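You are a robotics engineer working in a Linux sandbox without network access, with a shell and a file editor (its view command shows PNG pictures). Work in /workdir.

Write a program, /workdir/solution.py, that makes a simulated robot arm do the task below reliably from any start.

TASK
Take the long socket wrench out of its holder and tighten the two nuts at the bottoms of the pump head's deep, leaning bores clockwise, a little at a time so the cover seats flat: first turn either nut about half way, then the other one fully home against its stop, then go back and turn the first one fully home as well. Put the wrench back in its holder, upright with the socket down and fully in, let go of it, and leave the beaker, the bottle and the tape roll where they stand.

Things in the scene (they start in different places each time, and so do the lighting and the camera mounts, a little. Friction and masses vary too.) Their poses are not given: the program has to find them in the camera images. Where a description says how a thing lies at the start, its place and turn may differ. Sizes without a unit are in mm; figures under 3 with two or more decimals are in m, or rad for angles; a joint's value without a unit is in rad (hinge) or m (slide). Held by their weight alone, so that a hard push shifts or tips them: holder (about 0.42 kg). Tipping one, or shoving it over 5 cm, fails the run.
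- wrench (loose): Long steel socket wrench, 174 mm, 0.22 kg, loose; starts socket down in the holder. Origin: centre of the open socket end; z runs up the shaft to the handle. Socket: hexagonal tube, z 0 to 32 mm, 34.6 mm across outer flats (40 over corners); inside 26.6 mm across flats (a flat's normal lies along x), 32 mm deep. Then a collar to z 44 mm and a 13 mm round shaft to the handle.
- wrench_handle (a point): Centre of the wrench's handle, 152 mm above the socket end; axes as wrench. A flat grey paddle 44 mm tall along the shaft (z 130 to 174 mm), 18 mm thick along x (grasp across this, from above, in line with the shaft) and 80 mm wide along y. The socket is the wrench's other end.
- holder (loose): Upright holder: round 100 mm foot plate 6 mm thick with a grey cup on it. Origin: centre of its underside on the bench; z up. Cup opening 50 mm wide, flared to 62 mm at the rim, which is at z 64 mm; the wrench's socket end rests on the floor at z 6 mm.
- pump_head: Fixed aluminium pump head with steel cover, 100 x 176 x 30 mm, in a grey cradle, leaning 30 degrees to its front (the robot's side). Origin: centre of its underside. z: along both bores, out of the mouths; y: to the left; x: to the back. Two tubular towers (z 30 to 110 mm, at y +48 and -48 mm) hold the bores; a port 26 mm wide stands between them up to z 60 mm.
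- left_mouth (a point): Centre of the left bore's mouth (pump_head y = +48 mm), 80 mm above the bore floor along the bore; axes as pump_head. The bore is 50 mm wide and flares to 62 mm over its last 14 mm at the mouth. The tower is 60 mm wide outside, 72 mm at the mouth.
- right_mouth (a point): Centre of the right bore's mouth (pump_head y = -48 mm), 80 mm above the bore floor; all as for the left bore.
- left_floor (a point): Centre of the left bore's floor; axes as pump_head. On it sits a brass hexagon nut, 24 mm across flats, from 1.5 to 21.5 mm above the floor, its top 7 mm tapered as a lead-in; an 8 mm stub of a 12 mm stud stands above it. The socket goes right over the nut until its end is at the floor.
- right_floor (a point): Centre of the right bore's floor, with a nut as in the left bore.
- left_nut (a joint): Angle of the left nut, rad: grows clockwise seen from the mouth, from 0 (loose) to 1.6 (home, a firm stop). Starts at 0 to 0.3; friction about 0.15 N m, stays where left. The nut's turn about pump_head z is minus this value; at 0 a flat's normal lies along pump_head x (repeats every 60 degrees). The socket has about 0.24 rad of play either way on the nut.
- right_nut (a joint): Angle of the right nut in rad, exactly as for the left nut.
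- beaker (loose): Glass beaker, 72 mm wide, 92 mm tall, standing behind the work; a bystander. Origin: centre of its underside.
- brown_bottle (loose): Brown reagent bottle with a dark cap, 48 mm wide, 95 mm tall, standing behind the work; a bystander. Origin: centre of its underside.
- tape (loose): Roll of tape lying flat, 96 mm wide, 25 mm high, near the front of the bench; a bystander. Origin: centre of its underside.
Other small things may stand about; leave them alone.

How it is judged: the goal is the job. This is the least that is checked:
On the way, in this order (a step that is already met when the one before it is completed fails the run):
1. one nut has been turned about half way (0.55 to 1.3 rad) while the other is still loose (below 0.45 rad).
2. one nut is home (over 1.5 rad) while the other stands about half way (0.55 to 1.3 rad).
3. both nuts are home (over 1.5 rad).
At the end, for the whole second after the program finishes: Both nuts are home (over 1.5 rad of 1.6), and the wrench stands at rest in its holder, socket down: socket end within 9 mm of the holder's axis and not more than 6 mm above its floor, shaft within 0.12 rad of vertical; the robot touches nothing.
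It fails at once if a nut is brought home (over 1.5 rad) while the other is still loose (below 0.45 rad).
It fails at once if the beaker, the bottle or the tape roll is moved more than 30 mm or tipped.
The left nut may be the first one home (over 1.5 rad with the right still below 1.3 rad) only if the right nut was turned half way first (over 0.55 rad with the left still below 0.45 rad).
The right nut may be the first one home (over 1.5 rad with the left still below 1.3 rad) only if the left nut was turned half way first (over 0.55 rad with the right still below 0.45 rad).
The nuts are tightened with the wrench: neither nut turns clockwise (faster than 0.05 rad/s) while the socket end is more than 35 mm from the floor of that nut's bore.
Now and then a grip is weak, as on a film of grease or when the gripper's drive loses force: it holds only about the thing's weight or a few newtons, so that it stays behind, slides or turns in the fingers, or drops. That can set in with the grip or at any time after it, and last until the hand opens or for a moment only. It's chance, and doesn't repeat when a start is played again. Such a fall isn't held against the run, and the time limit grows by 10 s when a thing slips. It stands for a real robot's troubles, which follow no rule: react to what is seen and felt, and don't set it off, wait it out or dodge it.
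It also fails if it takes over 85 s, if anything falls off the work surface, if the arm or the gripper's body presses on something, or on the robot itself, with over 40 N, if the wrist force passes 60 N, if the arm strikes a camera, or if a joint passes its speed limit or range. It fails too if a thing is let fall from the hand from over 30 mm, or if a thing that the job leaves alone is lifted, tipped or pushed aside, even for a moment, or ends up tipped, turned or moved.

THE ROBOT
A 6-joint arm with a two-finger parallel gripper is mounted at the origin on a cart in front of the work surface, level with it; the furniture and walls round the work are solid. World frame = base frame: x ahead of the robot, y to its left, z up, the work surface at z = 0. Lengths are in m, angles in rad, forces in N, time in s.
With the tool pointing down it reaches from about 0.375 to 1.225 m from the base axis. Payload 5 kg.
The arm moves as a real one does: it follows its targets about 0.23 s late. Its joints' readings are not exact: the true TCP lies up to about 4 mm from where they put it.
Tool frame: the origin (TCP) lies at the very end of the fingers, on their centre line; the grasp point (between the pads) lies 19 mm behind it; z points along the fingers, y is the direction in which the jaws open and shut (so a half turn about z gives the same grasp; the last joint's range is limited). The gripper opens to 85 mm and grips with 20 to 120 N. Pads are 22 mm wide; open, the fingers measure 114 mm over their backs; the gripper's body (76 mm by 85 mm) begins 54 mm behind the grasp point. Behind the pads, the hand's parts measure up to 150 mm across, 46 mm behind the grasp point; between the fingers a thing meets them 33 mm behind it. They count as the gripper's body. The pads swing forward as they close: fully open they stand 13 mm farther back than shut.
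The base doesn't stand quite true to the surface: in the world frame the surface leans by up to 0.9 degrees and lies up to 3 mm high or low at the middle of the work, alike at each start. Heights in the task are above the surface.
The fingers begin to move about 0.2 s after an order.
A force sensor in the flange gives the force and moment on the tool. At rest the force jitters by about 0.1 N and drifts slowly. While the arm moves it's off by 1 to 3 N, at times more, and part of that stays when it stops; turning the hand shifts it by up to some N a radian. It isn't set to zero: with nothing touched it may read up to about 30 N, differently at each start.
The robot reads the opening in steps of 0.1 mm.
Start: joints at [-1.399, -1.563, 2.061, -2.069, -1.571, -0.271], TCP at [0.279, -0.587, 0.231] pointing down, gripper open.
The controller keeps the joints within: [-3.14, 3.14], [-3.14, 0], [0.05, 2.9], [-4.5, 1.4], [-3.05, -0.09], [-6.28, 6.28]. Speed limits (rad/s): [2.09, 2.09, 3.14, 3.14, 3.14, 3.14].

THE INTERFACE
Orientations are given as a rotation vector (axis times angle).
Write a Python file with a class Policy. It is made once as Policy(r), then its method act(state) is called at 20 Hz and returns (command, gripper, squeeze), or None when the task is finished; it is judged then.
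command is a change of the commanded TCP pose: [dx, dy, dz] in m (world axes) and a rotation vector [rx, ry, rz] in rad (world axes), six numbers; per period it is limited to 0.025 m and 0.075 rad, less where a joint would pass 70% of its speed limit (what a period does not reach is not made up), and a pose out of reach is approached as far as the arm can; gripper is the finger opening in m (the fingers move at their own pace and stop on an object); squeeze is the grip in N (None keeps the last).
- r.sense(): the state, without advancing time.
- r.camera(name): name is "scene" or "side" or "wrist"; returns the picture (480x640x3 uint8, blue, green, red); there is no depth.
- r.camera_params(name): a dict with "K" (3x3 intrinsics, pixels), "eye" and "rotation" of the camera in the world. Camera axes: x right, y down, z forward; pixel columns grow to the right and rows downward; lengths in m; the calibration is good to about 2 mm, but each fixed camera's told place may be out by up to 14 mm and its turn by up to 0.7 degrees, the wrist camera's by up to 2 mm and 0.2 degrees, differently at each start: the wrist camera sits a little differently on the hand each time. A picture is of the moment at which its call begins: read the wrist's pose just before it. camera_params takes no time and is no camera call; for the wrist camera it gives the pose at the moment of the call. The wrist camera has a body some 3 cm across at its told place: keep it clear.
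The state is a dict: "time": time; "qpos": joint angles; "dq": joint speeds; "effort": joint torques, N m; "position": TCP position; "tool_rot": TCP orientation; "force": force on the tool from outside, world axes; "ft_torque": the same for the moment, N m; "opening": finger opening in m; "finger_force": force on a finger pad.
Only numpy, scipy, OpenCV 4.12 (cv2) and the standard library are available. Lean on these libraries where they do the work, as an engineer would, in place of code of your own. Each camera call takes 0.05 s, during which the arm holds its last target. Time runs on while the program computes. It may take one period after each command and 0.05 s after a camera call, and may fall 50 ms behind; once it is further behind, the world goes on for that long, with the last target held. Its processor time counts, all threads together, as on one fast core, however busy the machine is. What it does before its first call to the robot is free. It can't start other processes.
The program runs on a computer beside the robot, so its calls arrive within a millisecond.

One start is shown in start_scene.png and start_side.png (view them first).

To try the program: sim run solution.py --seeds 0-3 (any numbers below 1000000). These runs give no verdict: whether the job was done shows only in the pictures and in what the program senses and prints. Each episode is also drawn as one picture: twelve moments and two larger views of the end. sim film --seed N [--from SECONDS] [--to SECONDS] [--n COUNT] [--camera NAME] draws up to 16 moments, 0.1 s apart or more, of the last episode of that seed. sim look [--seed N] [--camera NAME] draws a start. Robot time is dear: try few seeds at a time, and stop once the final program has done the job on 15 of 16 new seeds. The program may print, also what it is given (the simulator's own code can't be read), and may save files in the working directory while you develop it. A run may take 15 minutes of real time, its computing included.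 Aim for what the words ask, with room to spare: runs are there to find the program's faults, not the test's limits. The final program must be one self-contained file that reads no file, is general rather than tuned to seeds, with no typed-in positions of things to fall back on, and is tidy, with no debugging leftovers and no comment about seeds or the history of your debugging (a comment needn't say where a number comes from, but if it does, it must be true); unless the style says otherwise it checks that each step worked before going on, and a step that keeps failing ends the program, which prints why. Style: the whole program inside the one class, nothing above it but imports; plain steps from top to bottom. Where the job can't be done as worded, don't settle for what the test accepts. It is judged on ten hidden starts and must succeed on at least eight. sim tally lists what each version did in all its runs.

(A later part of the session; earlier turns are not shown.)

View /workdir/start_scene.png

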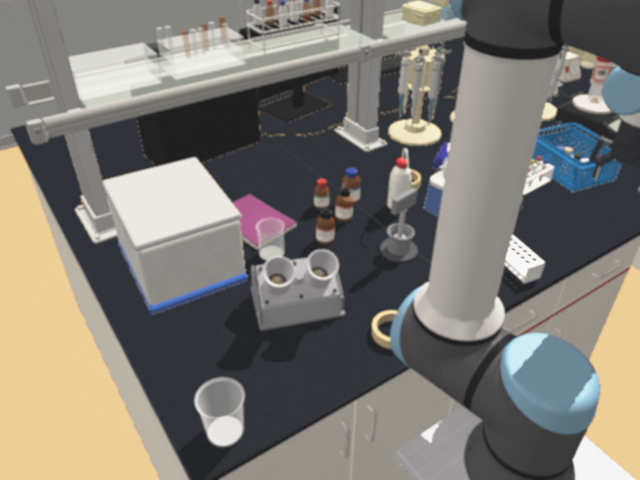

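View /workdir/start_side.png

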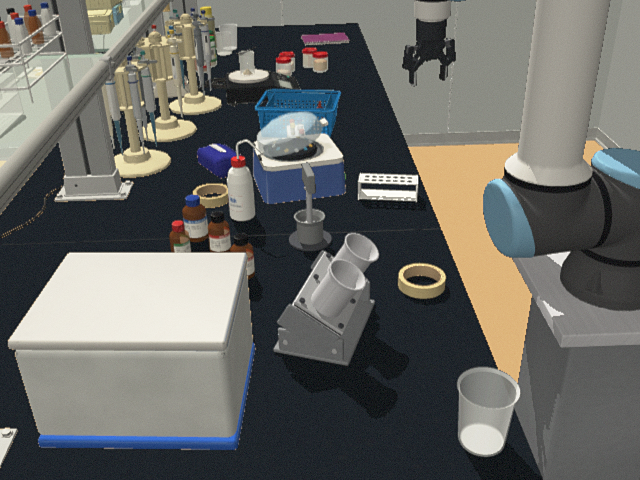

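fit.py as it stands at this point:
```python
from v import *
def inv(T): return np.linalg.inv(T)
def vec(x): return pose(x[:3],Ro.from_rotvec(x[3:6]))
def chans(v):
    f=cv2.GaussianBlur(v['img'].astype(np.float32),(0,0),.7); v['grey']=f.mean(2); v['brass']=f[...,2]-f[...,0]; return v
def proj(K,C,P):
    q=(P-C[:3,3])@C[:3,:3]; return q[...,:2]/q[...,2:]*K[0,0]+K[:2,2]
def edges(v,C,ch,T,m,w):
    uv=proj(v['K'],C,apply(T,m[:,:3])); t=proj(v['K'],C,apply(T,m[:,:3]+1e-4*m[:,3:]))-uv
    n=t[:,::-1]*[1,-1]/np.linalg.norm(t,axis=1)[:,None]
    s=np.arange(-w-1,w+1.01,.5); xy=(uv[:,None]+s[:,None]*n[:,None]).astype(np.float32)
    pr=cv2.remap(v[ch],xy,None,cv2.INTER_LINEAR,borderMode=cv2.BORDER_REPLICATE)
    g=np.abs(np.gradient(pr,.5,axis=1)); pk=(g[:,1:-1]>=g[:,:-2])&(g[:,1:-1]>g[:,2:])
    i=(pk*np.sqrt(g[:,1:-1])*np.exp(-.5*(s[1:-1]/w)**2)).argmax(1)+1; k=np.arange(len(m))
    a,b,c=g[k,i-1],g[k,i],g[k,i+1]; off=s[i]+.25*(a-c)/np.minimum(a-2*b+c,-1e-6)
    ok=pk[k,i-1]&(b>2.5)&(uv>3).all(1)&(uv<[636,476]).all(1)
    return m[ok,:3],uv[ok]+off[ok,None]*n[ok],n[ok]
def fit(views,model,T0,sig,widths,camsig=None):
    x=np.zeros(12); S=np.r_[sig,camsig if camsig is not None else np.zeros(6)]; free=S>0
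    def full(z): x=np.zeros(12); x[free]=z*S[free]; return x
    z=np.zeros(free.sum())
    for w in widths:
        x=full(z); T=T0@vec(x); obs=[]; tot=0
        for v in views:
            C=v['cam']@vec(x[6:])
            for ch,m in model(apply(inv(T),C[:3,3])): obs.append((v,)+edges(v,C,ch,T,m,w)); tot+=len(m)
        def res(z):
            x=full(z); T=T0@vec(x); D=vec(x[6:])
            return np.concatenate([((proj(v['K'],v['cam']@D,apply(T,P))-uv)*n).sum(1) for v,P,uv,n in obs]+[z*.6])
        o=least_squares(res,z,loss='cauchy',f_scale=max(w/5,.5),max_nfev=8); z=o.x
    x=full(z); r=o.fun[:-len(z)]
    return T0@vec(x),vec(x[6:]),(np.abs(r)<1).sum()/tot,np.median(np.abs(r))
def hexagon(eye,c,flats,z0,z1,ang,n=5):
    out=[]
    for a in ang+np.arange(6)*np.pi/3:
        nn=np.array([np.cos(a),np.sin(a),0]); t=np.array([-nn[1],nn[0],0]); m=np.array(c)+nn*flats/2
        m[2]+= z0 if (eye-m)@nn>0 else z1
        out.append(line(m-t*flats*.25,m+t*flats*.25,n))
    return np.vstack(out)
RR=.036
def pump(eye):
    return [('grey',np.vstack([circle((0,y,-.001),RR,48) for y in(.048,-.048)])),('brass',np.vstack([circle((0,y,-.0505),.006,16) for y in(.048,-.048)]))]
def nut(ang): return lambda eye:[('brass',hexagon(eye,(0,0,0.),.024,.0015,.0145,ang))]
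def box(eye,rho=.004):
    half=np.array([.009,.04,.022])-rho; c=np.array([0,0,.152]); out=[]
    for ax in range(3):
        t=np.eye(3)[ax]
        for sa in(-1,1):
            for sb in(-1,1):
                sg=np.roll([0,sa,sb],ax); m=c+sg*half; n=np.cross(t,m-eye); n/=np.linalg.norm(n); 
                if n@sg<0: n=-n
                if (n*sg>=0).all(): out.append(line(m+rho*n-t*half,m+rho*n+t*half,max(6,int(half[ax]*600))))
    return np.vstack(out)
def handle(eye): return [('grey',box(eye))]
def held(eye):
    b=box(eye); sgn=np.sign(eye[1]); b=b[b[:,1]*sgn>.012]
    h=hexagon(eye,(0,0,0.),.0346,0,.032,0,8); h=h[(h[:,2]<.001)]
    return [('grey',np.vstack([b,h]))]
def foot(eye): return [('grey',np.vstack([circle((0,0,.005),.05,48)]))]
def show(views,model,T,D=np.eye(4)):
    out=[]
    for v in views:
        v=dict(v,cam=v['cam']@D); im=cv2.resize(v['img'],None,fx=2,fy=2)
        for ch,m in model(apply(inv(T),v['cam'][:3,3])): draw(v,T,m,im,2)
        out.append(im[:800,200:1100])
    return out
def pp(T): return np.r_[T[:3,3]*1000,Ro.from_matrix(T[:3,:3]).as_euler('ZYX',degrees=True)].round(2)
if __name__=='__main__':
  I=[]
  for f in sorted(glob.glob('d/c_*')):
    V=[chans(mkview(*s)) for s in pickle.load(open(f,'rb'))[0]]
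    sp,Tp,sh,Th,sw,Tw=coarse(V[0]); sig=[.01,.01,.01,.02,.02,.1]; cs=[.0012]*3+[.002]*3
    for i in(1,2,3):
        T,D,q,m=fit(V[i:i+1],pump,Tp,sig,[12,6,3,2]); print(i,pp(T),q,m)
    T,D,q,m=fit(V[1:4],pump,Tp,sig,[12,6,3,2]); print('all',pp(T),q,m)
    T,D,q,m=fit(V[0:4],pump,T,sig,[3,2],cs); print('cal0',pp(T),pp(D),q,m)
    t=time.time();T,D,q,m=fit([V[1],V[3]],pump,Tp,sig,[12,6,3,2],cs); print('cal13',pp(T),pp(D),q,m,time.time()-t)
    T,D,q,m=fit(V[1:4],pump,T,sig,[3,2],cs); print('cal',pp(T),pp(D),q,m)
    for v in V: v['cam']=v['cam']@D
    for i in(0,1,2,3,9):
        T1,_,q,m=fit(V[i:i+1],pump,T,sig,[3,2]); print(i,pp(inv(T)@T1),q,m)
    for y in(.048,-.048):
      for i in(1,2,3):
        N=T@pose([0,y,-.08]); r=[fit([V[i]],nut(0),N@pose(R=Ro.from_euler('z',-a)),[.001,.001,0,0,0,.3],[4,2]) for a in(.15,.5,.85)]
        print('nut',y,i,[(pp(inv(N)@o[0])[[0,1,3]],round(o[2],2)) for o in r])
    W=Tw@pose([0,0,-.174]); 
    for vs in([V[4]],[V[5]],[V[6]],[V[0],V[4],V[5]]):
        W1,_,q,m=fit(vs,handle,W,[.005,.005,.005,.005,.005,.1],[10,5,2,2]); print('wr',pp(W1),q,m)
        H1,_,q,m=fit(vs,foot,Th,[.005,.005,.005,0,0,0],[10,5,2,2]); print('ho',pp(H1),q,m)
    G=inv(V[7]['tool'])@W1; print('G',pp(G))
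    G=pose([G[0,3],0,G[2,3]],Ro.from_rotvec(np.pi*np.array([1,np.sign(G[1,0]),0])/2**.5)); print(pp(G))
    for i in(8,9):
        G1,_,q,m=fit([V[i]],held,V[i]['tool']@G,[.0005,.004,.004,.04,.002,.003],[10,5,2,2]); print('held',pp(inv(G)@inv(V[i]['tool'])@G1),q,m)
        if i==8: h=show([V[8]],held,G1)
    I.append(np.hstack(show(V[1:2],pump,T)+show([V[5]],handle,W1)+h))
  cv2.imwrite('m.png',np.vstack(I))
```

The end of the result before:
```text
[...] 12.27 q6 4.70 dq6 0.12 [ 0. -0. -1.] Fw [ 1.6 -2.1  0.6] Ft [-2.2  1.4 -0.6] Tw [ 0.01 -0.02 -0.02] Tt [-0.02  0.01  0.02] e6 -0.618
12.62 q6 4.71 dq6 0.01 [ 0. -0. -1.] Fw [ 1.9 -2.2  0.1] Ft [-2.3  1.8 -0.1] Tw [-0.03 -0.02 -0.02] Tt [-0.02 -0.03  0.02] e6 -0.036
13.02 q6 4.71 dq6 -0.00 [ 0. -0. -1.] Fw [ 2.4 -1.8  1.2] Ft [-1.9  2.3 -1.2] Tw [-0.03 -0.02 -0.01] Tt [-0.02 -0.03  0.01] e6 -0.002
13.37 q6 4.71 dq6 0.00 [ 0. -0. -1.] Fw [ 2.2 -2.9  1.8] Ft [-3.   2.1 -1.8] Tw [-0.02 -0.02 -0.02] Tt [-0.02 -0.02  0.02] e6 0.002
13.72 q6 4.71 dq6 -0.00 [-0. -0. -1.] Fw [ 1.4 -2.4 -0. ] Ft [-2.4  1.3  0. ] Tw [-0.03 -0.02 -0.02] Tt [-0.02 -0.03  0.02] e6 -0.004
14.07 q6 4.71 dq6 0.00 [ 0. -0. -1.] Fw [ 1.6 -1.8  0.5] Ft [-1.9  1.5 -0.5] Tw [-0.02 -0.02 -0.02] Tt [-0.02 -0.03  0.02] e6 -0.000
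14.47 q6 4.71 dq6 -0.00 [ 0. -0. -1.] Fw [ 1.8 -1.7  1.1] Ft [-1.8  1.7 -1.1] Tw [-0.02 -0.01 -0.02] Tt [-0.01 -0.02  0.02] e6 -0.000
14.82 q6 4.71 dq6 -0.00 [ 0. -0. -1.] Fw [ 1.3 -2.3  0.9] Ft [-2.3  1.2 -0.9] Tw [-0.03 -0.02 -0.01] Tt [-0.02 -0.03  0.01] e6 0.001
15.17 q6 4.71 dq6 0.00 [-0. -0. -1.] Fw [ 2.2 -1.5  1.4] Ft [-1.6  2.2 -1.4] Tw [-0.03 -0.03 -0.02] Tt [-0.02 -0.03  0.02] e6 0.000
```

```bash
cd /workdir; python3 - <<'E'
s=open('fit.py').read()
s=s.replace("v['brass']=f[...,2]-f[...,0]","v['brass']=300*(f[...,2]-f[...,0])/(f[...,2]+f[...,0]+40)")
s=s.replace("def edges(v,C,ch,T,m,w):","def edges(v,C,ch,pol,T,m,w):")
s=s.replace("g=np.abs(np.gradient(pr,.5,axis=1));","g=np.gradient(pr,.5,axis=1); g=np.maximum(g*pol,0) if pol else np.abs(g);")
s=s.replace("for ch,m in model(apply(inv(T),C[:3,3])): obs.append((v,)+edges(v,C,ch,T,m,w))","for ch,pol,m in model(apply(inv(T),C[:3,3])): obs.append((v,)+edges(v,C,ch,pol,T,m,w))")
s=s.replace("""            return np.concatenate([((proj(v['K'],v['cam']@D,apply(T,P))-uv)*n).sum(1) for v,P,uv,n in obs]+[z*.6])
        o=least_squares(res,z,loss='cauchy',f_scale=max(w/5,.5),max_nfev=8); z=o.x
    x=full(z); r=o.fun[:-len(z)]""","""            r=np.concatenate([((proj(v['K'],v['cam']@D,apply(T,P))-uv)*n).sum(1) for v,P,uv,n in obs])
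            return np.r_[np.sign(r)*np.sqrt(np.log1p((r/c)**2)),2*z]
        c=max(w/4,.6)
        o=least_squares(res,z,method='lm',ftol=1e-3); z=o.x
    x=full(z); r=c*np.sqrt(np.expm1(o.fun[:-len(z)]**2))""")
a=s.index("RR=.036"); b=s.index("def box")
s=s[:a]+'''RR=.036
def rough(eye): return [('brass',-1,np.vstack([circle((0,y,-.068),.0127,24) for y in(.048,-.048)]))]
def pump2(angs): return lambda eye:[('grey',0,np.vstack([circle((0,y,-.001),RR,48) for y in(.048,-.048)])),('brass',-1,np.vstack([hexagon(eye,(0,y,-.08),.024,.0015,.0145,-a,6) for y,a in zip((.048,-.048),angs)]))]
def nut(ang): return lambda eye:[('brass',-1,hexagon(eye,(0,0,0.),.024,.0015,.0145,ang))]
def nutang(vs,T,y):
    N=T@pose([0,y,-.08]); r=[fit(vs,nut(0),N@pose(R=Ro.from_euler('z',-a)),[.001,.001,0,0,0,.3],[4,2]) for a in(.15,.5,.85)]
    o=max(r,key=lambda o:o[2]); p=pp(inv(N)@o[0]); print('   nut',p[[0,1,3]],o[2:],[round(x[2],2) for x in r]); return -np.radians(p[3])
'''+s[b:]
s=s.replace("[('grey',box(eye))]","[('grey',0,box(eye))]").replace("[('grey',np.vstack([b,h]))]","[('grey',0,np.vstack([b,h]))]").replace("[('grey',np.vstack([circle((0,0,.005),.05,48)]))]","[('grey',-1,np.vstack([circle((0,0,.005),.05,48)]))]").replace("for ch,m in model(apply(inv(T),v['cam']","for ch,pol,m in model(apply(inv(T),v['cam']")
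a=s.index("    sp,Tp,sh")
s=s[:a]+'''    sp,Tp,sh,Th,sw,Tw=coarse(V[0]); sig=[.01,.01,.01,.01,.01,.1]; cs=[.0012]*3+[.002]*3
    T,D,q,m=fit(V[1:4],rough,Tp,[.01,.01,.01,0,0,.1],[20,10,5]); print('rough',pp(T),q,m)
    angs=[nutang(V[1:4],T,y) for y in(.048,-.048)]; pump=pump2(angs); T0=T
    for i in(1,2,3):
        T,D,q,m=fit(V[i:i+1],pump,T0,sig,[6,3,2]); print(i,pp(T),q,m)
    T,D,q,m=fit(V[1:4],pump,T0,sig,[6,3,2]); print('all',pp(T),q,m)
    T,D,q,m=fit(V[0:4],pump,T0,sig,[6,3,2],cs); print('cal0',pp(T),pp(D),q,m)
    t=time.time();T,D,q,m=fit([V[1],V[3]],pump,T0,sig,[6,3,2],cs); print('cal13',pp(T),pp(D),q,m,time.time()-t)
    T,D,q,m=fit(V[1:4],pump,T0,sig,[6,3,2],cs); print('cal',pp(T),pp(D),q,m)
    for v in V: v['cam']=v['cam']@D
    for i in(0,1,2,3,9):
        T1,_,q,m=fit(V[i:i+1],pump,T,sig,[3,2]); print(i,pp(inv(T)@T1),q,m)
    for y in(.048,-.048):
      for i in(1,2,3,9): nutang([V[i]],T,y)
    for vs in([V[4]],[V[5]],[V[6]],[V[4],V[5]]):
        H1,_,q,m=fit(vs,foot,Th,[.005,.005,.005,0,0,0],[10,5,2,2]); print('ho',pp(H1),q,m)
        W=Tw.copy(); W[2,3]=H1[2,3]+.006
        W1,_,q,m=fit(vs,handle,W,[.005,.005,.001,0,0,.1],[10,5,2,2]); print('wr',pp(W1),q,m)
    G=inv(V[7]['tool'])@W1; print('G',pp(G))
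    G=pose([G[0,3],0,G[2,3]],Ro.from_rotvec(np.pi*np.array([1,np.sign(G[1,0]),0])/2**.5)); print(pp(G))
    for i in(8,9):
        G1,_,q,m=fit([V[i]],held,V[i]['tool']@G,[.001,.004,.004,.04,.002,.003],[10,5,2,2]); print('held',pp(inv(G)@inv(V[i]['tool'])@G1),q,m)
        if i==8: h=show([V[8]],held,G1)
    I.append(np.hstack(show(V[1:2],pump,T)+show([V[5]],handle,W1)+h))
  cv2.imwrite('m.png',np.vstack(I))
'''
open('fit.py','w').write(s)
E
OMP_NUM_THREADS=1 python3 fit.py
```

View /workdir/m.png

```text
[(np.float64(0.77), np.float64(0.14)), (np.float64(0.47), np.float64(0.68)), (np.float64(0.32), np.float64(0.35)), (np.float64(0.3), np.float64(0.26))]
rough [485.14 194.52 148.26   9.63 -29.99  -0.82] 0.10416666666666667 1.604446835621271
   nut [ -0.15   0.11 -10.11] (np.float64(0.14444444444444443), np.float64(0.5154503105744339)) [np.float64(0.14), np.float64(0.09), np.float64(0.12)]
   nut [-0.16  0.23 10.72] (np.float64(0.1111111111111111), np.float64(0.31049819942357565)) [np.float64(0.11), np.float64(0.06), np.float64(0.07)]
1 [484.53 194.16 151.58   8.85 -29.92  -0.6 ] 0.17261904761904762 0.8234703776001021
2 [488.03 194.11 146.62   8.49 -29.34   0.  ] 0.19642857142857142 0.8631957524466978
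3 [486.13 195.27 146.62   9.91 -29.9   -1.02] 0.1488095238095238 1.003109863582035
all [486.42 194.24 148.74   8.9  -29.23  -0.39] 0.15079365079365079 1.1124793115409537
cal0 [487.5  193.79 146.61   8.82 -29.06  -0.34] [-0.   -0.77  0.19 -0.04 -0.1   0.01] 0.22470238095238096 0.8862260455187084
cal13 [483.99 193.77 150.21   9.76 -29.81  -1.07] [-0.6  -0.13  0.02  0.01 -0.01 -0.01] 0.16071428571428573 0.854841599467703 0.05801749229431152
cal [486.84 193.87 149.04   8.84 -29.1   -0.56] [-0.41  0.03  0.    0.01 -0.02 -0.03] 0.15674603174603174 1.1136668953952338
0 [ 0.36  0.71 -1.28 -0.92  0.02 -0.04] 0.35714285714285715 0.5745235266420599
1 [ 0.46  0.32  0.58 -0.39  0.19 -0.09] 0.19047619047619047 1.1416527680737778
2 [ 0.3  -0.11  0.04 -0.23  0.43  0.2 ] 0.20238095238095238 0.9057691836609897
3 [ 0.07  0.66 -2.12  0.18  0.07  0.09] 0.16666666666666666 0.8470724232930851
9 [ 1.31  0.17 -1.06  0.42  0.06 -0.1 ] 0.1488095238095238 1.0490584157513836
   nut [ 0.05 -0.92 -9.7 ] (np.float64(0.3), np.float64(0.803867228192893)) [np.float64(0.3), np.float64(0.17), np.float64(0.2)]
   nut [ -0.45   0.53 -10.38] (np.float64(0.23333333333333334), np.float64(0.4154027674418085)) [np.float64(0.23), np.float64(0.2), np.float64(0.2)]
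   nut [-0.15 -0.09 -8.57] (np.float64(0.13333333333333333), np.float64(0.4795054654331602)) [np.float64(0.13), np.float64(0.1), np.float64(0.13)]
   nut [  0.38  -0.11 -30.05] (np.float64(0.13333333333333333), np.float64(0.3506330029340418)) [np.float64(0.1), np.float64(0.13), np.float64(0.07)]
   nut [ 0.04 -0.15 -0.24] (np.float64(0.1), np.float64(0.26612430618084887)) [np.float64(0.1), np.float64(0.07), np.float64(0.03)]
   nut [-0.21 -0.12 -9.78] (np.float64(0.13333333333333333), np.float64(0.27226295119996324)) [np.float64(0.13), np.float64(0.1), np.float64(0.13)]
   nut [  0.53  -0.19 -10.01] (np.float64(0.1), np.float64(1.290706924560813)) [np.float64(0.1), np.float64(0.1), np.float64(0.1)]
   nut [  0.43   0.02 -33.7 ] (np.float64(0.1), np.float64(0.5338197136879508)) [np.float64(0.03), np.float64(0.1), np.float64(0.03)]
ho [ 671.52 -201.72    0.36    0.      0.      0.  ] 0.1875 0.49653461663038256
wr [ 677.94 -203.51    5.41   10.15    0.      0.  ] 0.6486486486486487 0.6398553367227704
ho [ 672.06 -202.25   -0.89    0.      0.      0.  ] 0.08333333333333333 1.1364348328089249
wr [ 677.97 -203.72    4.51   11.22    0.      0.  ] 0.8513513513513513 0.26707329164827887
ho [ 675.52 -200.57   -1.95    0.      0.      0.  ] 0.08333333333333333 0.8874539121669192
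wr [ 677.56 -201.92    3.89   11.2     0.      0.  ] 0.6081081081081081 0.2275891092961258
ho [ 670.42 -200.69    0.53    0.      0.      0.  ] 0.125 0.6820276878232683
wr [ 678.05 -203.65    4.78   11.08    0.      0.  ] 0.7837837837837838 0.38698655920302893
G [  -0.98    1.75  137.34   90.92   -0.01 -179.99]
[ -0.98   0.   137.34  90.     0.   180.  ]
held [ 0.29  0.51 -0.91  0.04 -0.09  0.38] 0.7037037037037037 0.46138615229539565
held [-0.44 -2.3  -3.9   0.   -0.   -0.83] 0.4074074074074074 0.668034261237175
[(np.float64(0.51), np.float64(0.65)), (np.float64(0.3), np.float64(0.2)), (np.float64(0.26), np.float64(0.16)), (np.float64(0.18), np.float64(0.28))]
rough [ 470.89 -204.86  149.75   -0.78  -30.      0.39] 0.0763888888888889 2.28296800381152
   nut [  0.02   0.06 -47.38] (np.float64(0.08888888888888889), np.float64(0.8160841282707891)) [np.float64(0.02), np.float64(0.06), np.float64(0.09)]
   nut [ -0.39  -0.43 -30.85] (np.float64(0.1), np.float64(1.0858281951544757)) [np.float64(0.09), np.float64(0.1), np.float64(0.07)]
1 [ 470.87 -204.63  151.85   -1.83  -29.57    0.68] 0.17261904761904762 1.0503608648123095
2 [ 471.75 -203.14  151.09   -0.75  -29.5     0.11] 0.21428571428571427 0.9031533672596058
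3 [ 471.15 -203.99  153.22   -1.22  -30.38    0.36] 0.18452380952380953 1.0397649445354056
all [ 471.76 -203.98  151.28   -0.7   -29.25    0.17] 0.1626984126984127 1.088214961629992
cal0 [ 473.29 -203.08  147.12   -0.04  -29.5     0.25] [ 0.18 -0.57  0.65  0.09  0.05  0.12] 0.2708333333333333 0.6639632958038606
cal13 [ 470.55 -203.84  152.61   -1.6   -29.43    0.54] [ 0.42 -0.14  0.03 -0.    0.03 -0.01] 0.16964285714285715 0.994934079129872 0.05515766143798828
cal [ 471.56 -203.41  151.23   -0.65  -29.14    0.02] [ 0.16 -0.41 -0.02 -0.    0.02 -0.01] 0.18253968253968253 1.0307092730048757
0 [-0.91  0.33 -4.44 -1.64 -0.1   0.27] 0.39880952380952384 0.2686744533598192
1 [ 0.3  -0.01 -1.46 -0.16  0.26 -0.37] 0.20833333333333334 0.8781082167804742
2 [ 0.11  0.47 -0.5  -0.06  0.14 -0.03] 0.20238095238095238 0.7945084358643648
3 [ 0.5  -0.24  1.16 -0.28 -0.15  0.05] 0.15476190476190477 1.018003214882697
9 [ 1.95 -0.73 -2.43 -0.58  0.05  0.04] 0.18452380952380953 0.7107661354599183
   nut [  0.24   0.01 -38.43] (np.float64(0.16666666666666666), np.float64(0.6497932196714872)) [np.float64(0.13), np.float64(0.17), np.float64(0.17)]
   nut [ -0.29   0.21 -52.83] (np.float64(0.1), np.float64(0.48286114887452436)) [np.float64(0.03), np.float64(0.07), np.float64(0.1)]
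   nut [ -0.21   0.07 -10.5 ] (np.float64(0.1), np.float64(0.19462444767426604)) [np.float64(0.1), np.float64(0.03), np.float64(0.1)]
   nut [ 0.    0.   -8.59] (np.float64(0.0), np.float64(nan)) [np.float64(0.0), np.float64(0.0), np.float64(0.0)]
   nut [ -0.46   0.15 -41.13] (np.float64(0.13333333333333333), np.float64(0.3711395812516271)) [np.float64(0.1), np.float64(0.1), np.float64(0.13)]
   nut [ -0.44   0.06 -17.88] (np.float64(0.2), np.float64(0.7247250690831702)) [np.float64(0.17), np.float64(0.2), np.float64(0.13)]
   nut [  0.44   0.67 -49.67] (np.float64(0.16666666666666666), np.float64(0.4311842116924773)) [np.float64(0.03), np.float64(0.1), np.float64(0.17)]
   nut [-0.25 -0.01 -5.7 ] (np.float64(0.06666666666666667), np.float64(0.4443000516224311)) [np.float64(0.07), np.float64(0.07), np.float64(0.07)]
ho [520.46 204.17   1.67   0.     0.     0.  ] 0.10416666666666667 0.31204494643855957
wr [514.22 203.46   7.88   1.77   0.     0.  ] 0.7837837837837838 0.2215436919487329
ho [518.73 203.72  -0.08   0.     0.     0.  ] 0.0625 0.15727414105911575
wr [513.86 206.64   6.61   2.47   0.     0.  ] 0.7162162162162162 0.38710665189346205
ho [518.66 203.65  -0.03   0.     0.     0.  ] 0.041666666666666664 0.5651182345827008
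wr [514.02 202.88   7.22   1.89   0.     0.  ] 0.7432432432432432 0.21280800681290082
ho [520.46 203.98   1.24   0.     0.     0.  ] 0.07291666666666667 0.2737851951818373
wr [514.08 206.59   8.18   2.15   0.     0.  ] 0.6891891891891891 0.34642078870073356
G [   5.24   -0.83  133.93   91.     -0.03 -179.97]
[  5.24   0.   133.93  90.     0.   180.  ]
held [ 0.16 -2.83 -1.48 -0.    0.   -0.26] 0.7407407407407407 0.09416158384984252
held [ 0.07 -0.8  -1.95 -0.01  0.01  0.01] 0.5 0.38100349128191624
numpy/_core/fromnumeric.py:3860: RuntimeWarning: Mean of empty slice.
  return _methods._mean(a, axis=axis, dtype=dtype,
numpy/_core/_methods.py:144: RuntimeWarning: invalid value encountered in scalar divide
  ret = ret.dtype.type(ret / rcount)
```

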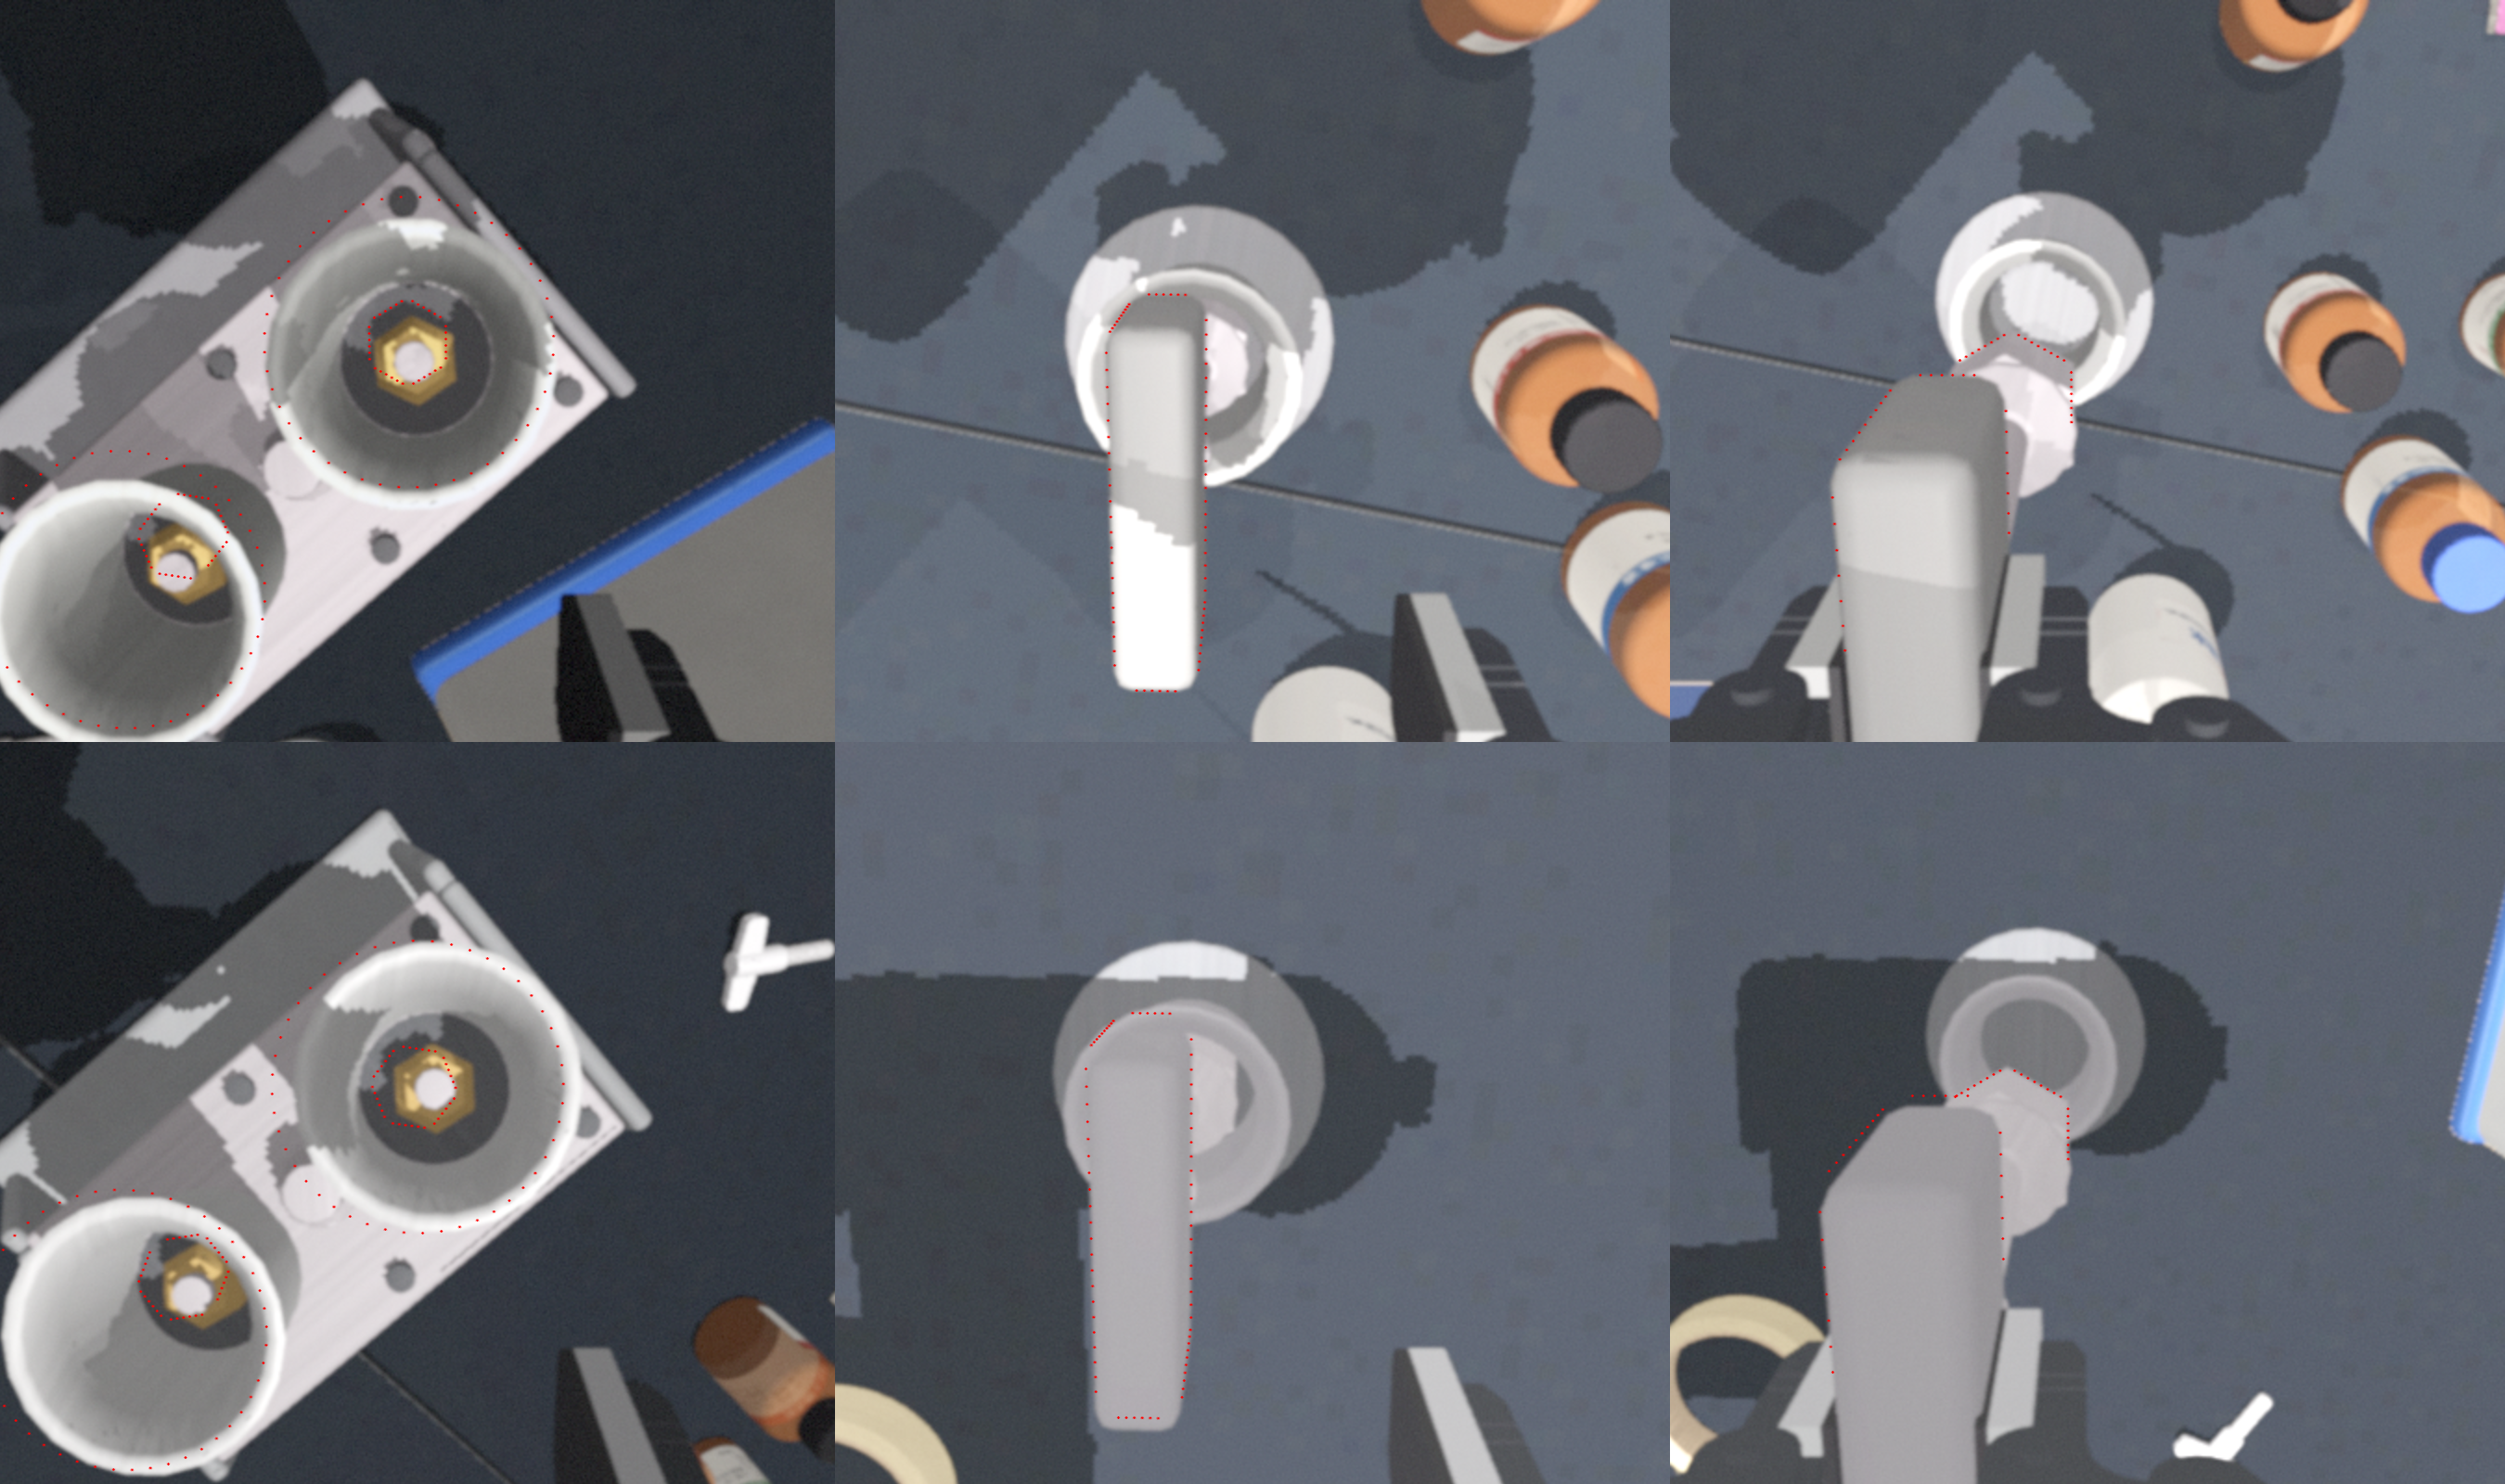

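```bash
cd /workdir; sed -i "s/',-1,/',1,/g" fit.py; OMP_NUM_THREADS=1 python3 fit.py | sed 's/np.float64//g'
```

View /workdir/m.png

```text
[((0.77), (0.14)), ((0.47), (0.68)), ((0.32), (0.35)), ((0.3), (0.26))]
rough [488.9  191.71 156.24   9.53 -29.99  -0.77] 0.4930555555555556 1.008873848160274
   nut [ 0.02  0.42 -6.95] ((0.7), (0.5896805812702667)) [(0.7), (0.43), (0.51)]
   nut [ -0.14  -0.1  -13.05] ((0.5444444444444444), (0.6852053040676216)) [(0.54), (0.47), (0.3)]
1 [489.75 191.83 155.21   9.5  -30.11  -0.42] 0.5476190476190477 0.6532254508459808
2 [489.18 190.91 156.47   9.38 -29.69   0.03] 0.6904761904761905 0.4591684059728469
3 [489.07 189.82 156.71   9.5  -29.77  -0.04] 0.6428571428571429 0.48376584265706735
all [489.91 190.8  154.41   9.6  -30.17   0.02] 0.5198412698412699 0.7836225317550022
cal0 [490.14 190.49 157.39   9.43 -29.8    0.05] [-0.12  0.9  -0.21  0.03 -0.08 -0.1 ] 0.6547619047619048 0.4805954321002326
cal13 [490.31 190.59 156.97   9.48 -29.82  -0.07] [-0.42  1.17  0.1   0.   -0.02 -0.04] 0.6101190476190477 0.5684615843050509 0.04937410354614258
cal [490.35 190.45 156.93   9.43 -29.78   0.08] [-0.41  1.06  0.09  0.   -0.03 -0.05] 0.6329365079365079 0.530631939644142
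0 [-1.19  1.04 -1.63  0.09 -0.02  0.39] 0.7202380952380952 0.27005604952225926
1 [-0.11 -0.11 -0.42  0.   -0.   -0.  ] 0.5297619047619048 0.6222210984737571
2 [ 0.16 -0.15  0.07 -0.02  0.12  0.12] 0.7261904761904762 0.459939697628569
3 [ 0.04 -0.11  0.31  0.03 -0.01  0.06] 0.6369047619047619 0.46912715763543095
9 [-0.03 -0.65 -0.69 -0.01 -0.27  0.09] 0.6607142857142857 0.4766739606753841
   nut [-0.11  0.18 -7.52] ((0.9333333333333333), (0.5775550362993244)) [(0.93), (0.53), (0.53)]
   nut [-0.09  0.2  -7.  ] ((1.0), (0.3839785686156287)) [(1.0), (0.37), (0.57)]
   nut [-0.02  0.3  -5.42] ((0.7), (0.4445579978274415)) [(0.7), (0.4), (0.6)]
   nut [ 0.19 -0.26 -6.58] ((1.0), (0.3208794501210246)) [(1.0), (0.5), (0.8)]
   nut [  0.09  -0.14 -14.14] ((0.6), (0.2387684916563199)) [(0.6), (0.57), (0.27)]
   nut [  0.03  -0.08 -12.8 ] ((1.0), (0.34810647387443977)) [(1.0), (0.77), (0.33)]
   nut [ -0.01  -0.11 -11.76] ((0.9333333333333333), (0.4794145543842694)) [(0.93), (0.53), (0.37)]
   nut [  0.19  -0.73 -11.92] ((0.5666666666666667), (0.2470391354025009)) [(0.57), (0.5), (0.23)]
ho [ 679.34 -204.34   -3.96    0.      0.      0.  ] 0.8125 0.17690618693496218
wr [ 678.15 -205.49    2.42   10.42    0.      0.  ] 0.7432432432432432 0.5170532051979013
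ho [ 679.19 -204.27   -3.52    0.      0.      0.  ] 0.7083333333333334 0.12995500981506797
wr [ 677.67 -203.06    2.9    11.33    0.      0.  ] 0.6486486486486487 0.44732511091784183
ho [ 679.09 -204.32   -3.16    0.      0.      0.  ] 0.6666666666666666 0.17475034044819926
wr [ 677.61 -202.74    3.51   11.23    0.      0.  ] 0.5945945945945946 0.34695244130359126
ho [ 679.24 -204.33   -3.83    0.      0.      0.  ] 0.7708333333333334 0.1471013270279834
wr [ 678.17 -205.23    3.66   11.15    0.      0.  ] 0.75 0.3947257850408761
G [  -2.55    1.55  138.46   90.85   -0.01 -179.99]
[ -2.55   0.   138.46  90.     0.   180.  ]
held [ 0.27  0.93  0.26  0.05 -0.1   0.36] 0.7037037037037037 0.43474478073747325
held [-0.51 -1.75 -2.64  0.   -0.01 -0.37] 0.3888888888888889 0.5486692277901792
[((0.51), (0.65)), ((0.3), (0.2)), ((0.26), (0.16)), ((0.18), (0.28))]
rough [ 472.31 -199.38  158.3     0.37  -30.     -0.19] 0.5972222222222222 0.8533460276246596
   nut [ 0.04 -0.46 -7.64] ((0.8888888888888888), (0.26750890803136396)) [(0.89), (0.5), (0.58)]
   nut [ -0.05   0.3  -10.29] ((0.8777777777777778), (0.3102530489897086)) [(0.88), (0.66), (0.4)]
1 [ 474.24 -199.61  155.9     0.3   -29.68   -0.14] 0.5952380952380952 0.5122822793800625
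2 [ 474.63 -199.73  155.05    0.38  -29.8     0.04] 0.7083333333333334 0.5423919193262375
3 [ 474.42 -199.36  155.12    0.42  -29.9     0.03] 0.6071428571428571 0.5707782476582459
all [ 474.29 -199.73  156.01    0.39  -29.58    0.04] 0.625 0.5199136357863173
cal0 [ 474.05 -199.99  155.57    0.29  -29.66    0.45] [-0.88 -0.46 -0.12  0.09  0.19  0.  ] 0.6473214285714286 0.4741136733083543
cal13 [ 474.06 -199.69  155.35    0.33  -29.75   -0.01] [-0.22 -0.3  -0.08  0.    0.02  0.02] 0.6309523809523809 0.5707579011003943 0.044671058654785156
cal [ 474.09 -199.78  155.24    0.34  -29.7     0.05] [-0.2  -0.35 -0.08  0.01  0.02  0.02] 0.6626984126984127 0.5645991137598396
0 [-1.27 -2.81 -2.54  0.39 -0.08 -0.17] 0.6547619047619048 0.19358271060056823
1 [ 0.14  0.3   0.68 -0.01  0.14 -0.09] 0.6190476190476191 0.48962947038116433
2 [ 0.01 -0.12 -0.21  0.02  0.06  0.09] 0.7261904761904762 0.5299317899615194
3 [-0.11  0.08 -0.43  0.01 -0.17  0.05] 0.6369047619047619 0.524232049073722
9 [ 0.56 -1.5  -2.32 -0.16 -0.08  0.23] 0.5654761904761905 0.4143739435987227
   nut [-0.05  0.1  -7.86] ((1.0), (0.5522649681978498)) [(1.0), (0.53), (0.57)]
   nut [-0.05  0.07 -7.67] ((1.0), (0.4304974979366155)) [(1.0), (0.5), (0.53)]
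   nut [ 0.1   0.49 -8.3 ] ((0.6666666666666666), (0.2995027196493794)) [(0.67), (0.33), (0.27)]
   nut [ 0.11 -0.18 -5.35] ((0.4666666666666667), (0.30667670757102194)) [(0.47), (0.3), (0.47)]
   nut [ -0.04  -0.15 -11.25] ((0.6666666666666666), (0.24524323519397734)) [(0.67), (0.6), (0.27)]
   nut [-0.07 -0.04 -9.6 ] ((1.0), (0.49728922037069767)) [(1.0), (0.57), (0.53)]
   nut [-0.01 -0.12 -9.97] ((1.0), (0.534777848556816)) [(1.0), (0.57), (0.53)]
   nut [ 0.33 -0.79 -9.18] ((0.5666666666666667), (0.2882782926196886)) [(0.57), (0.4), (0.3)]
ho [514.5  203.71  -0.86   0.     0.     0.  ] 0.8125 0.23233462977202435
wr [513.73 202.84   5.83   1.74   0.     0.  ] 0.7702702702702703 0.3455843187340053
ho [514.45 203.68  -0.49   0.     0.     0.  ] 0.7291666666666666 0.21441848119311696
wr [513.59 202.78   6.61   1.95   0.     0.  ] 0.7297297297297297 0.3400680856222198
ho [514.33 203.66  -0.33   0.     0.     0.  ] 0.6458333333333334 0.223131850043196
wr [513.62 202.86   7.14   1.9    0.     0.  ] 0.7432432432432432 0.23870476034057977
ho [514.46 203.68  -0.6    0.     0.     0.  ] 0.7708333333333334 0.17517591697154486
wr [513.72 203.21   7.17   1.85   0.     0.  ] 0.75 0.28702780614420564
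G [   1.89   -1.38  134.94   91.3    -0.03 -179.97]
[  1.89   0.   134.94  90.     0.   180.  ]
held [-0.2   0.63 -0.72  0.01 -0.    0.42] 0.9444444444444444 0.11489871972347018
held [-0.23  0.75 -1.01 -0.02 -0.    0.55] 0.8333333333333334 0.31640268524366444
```

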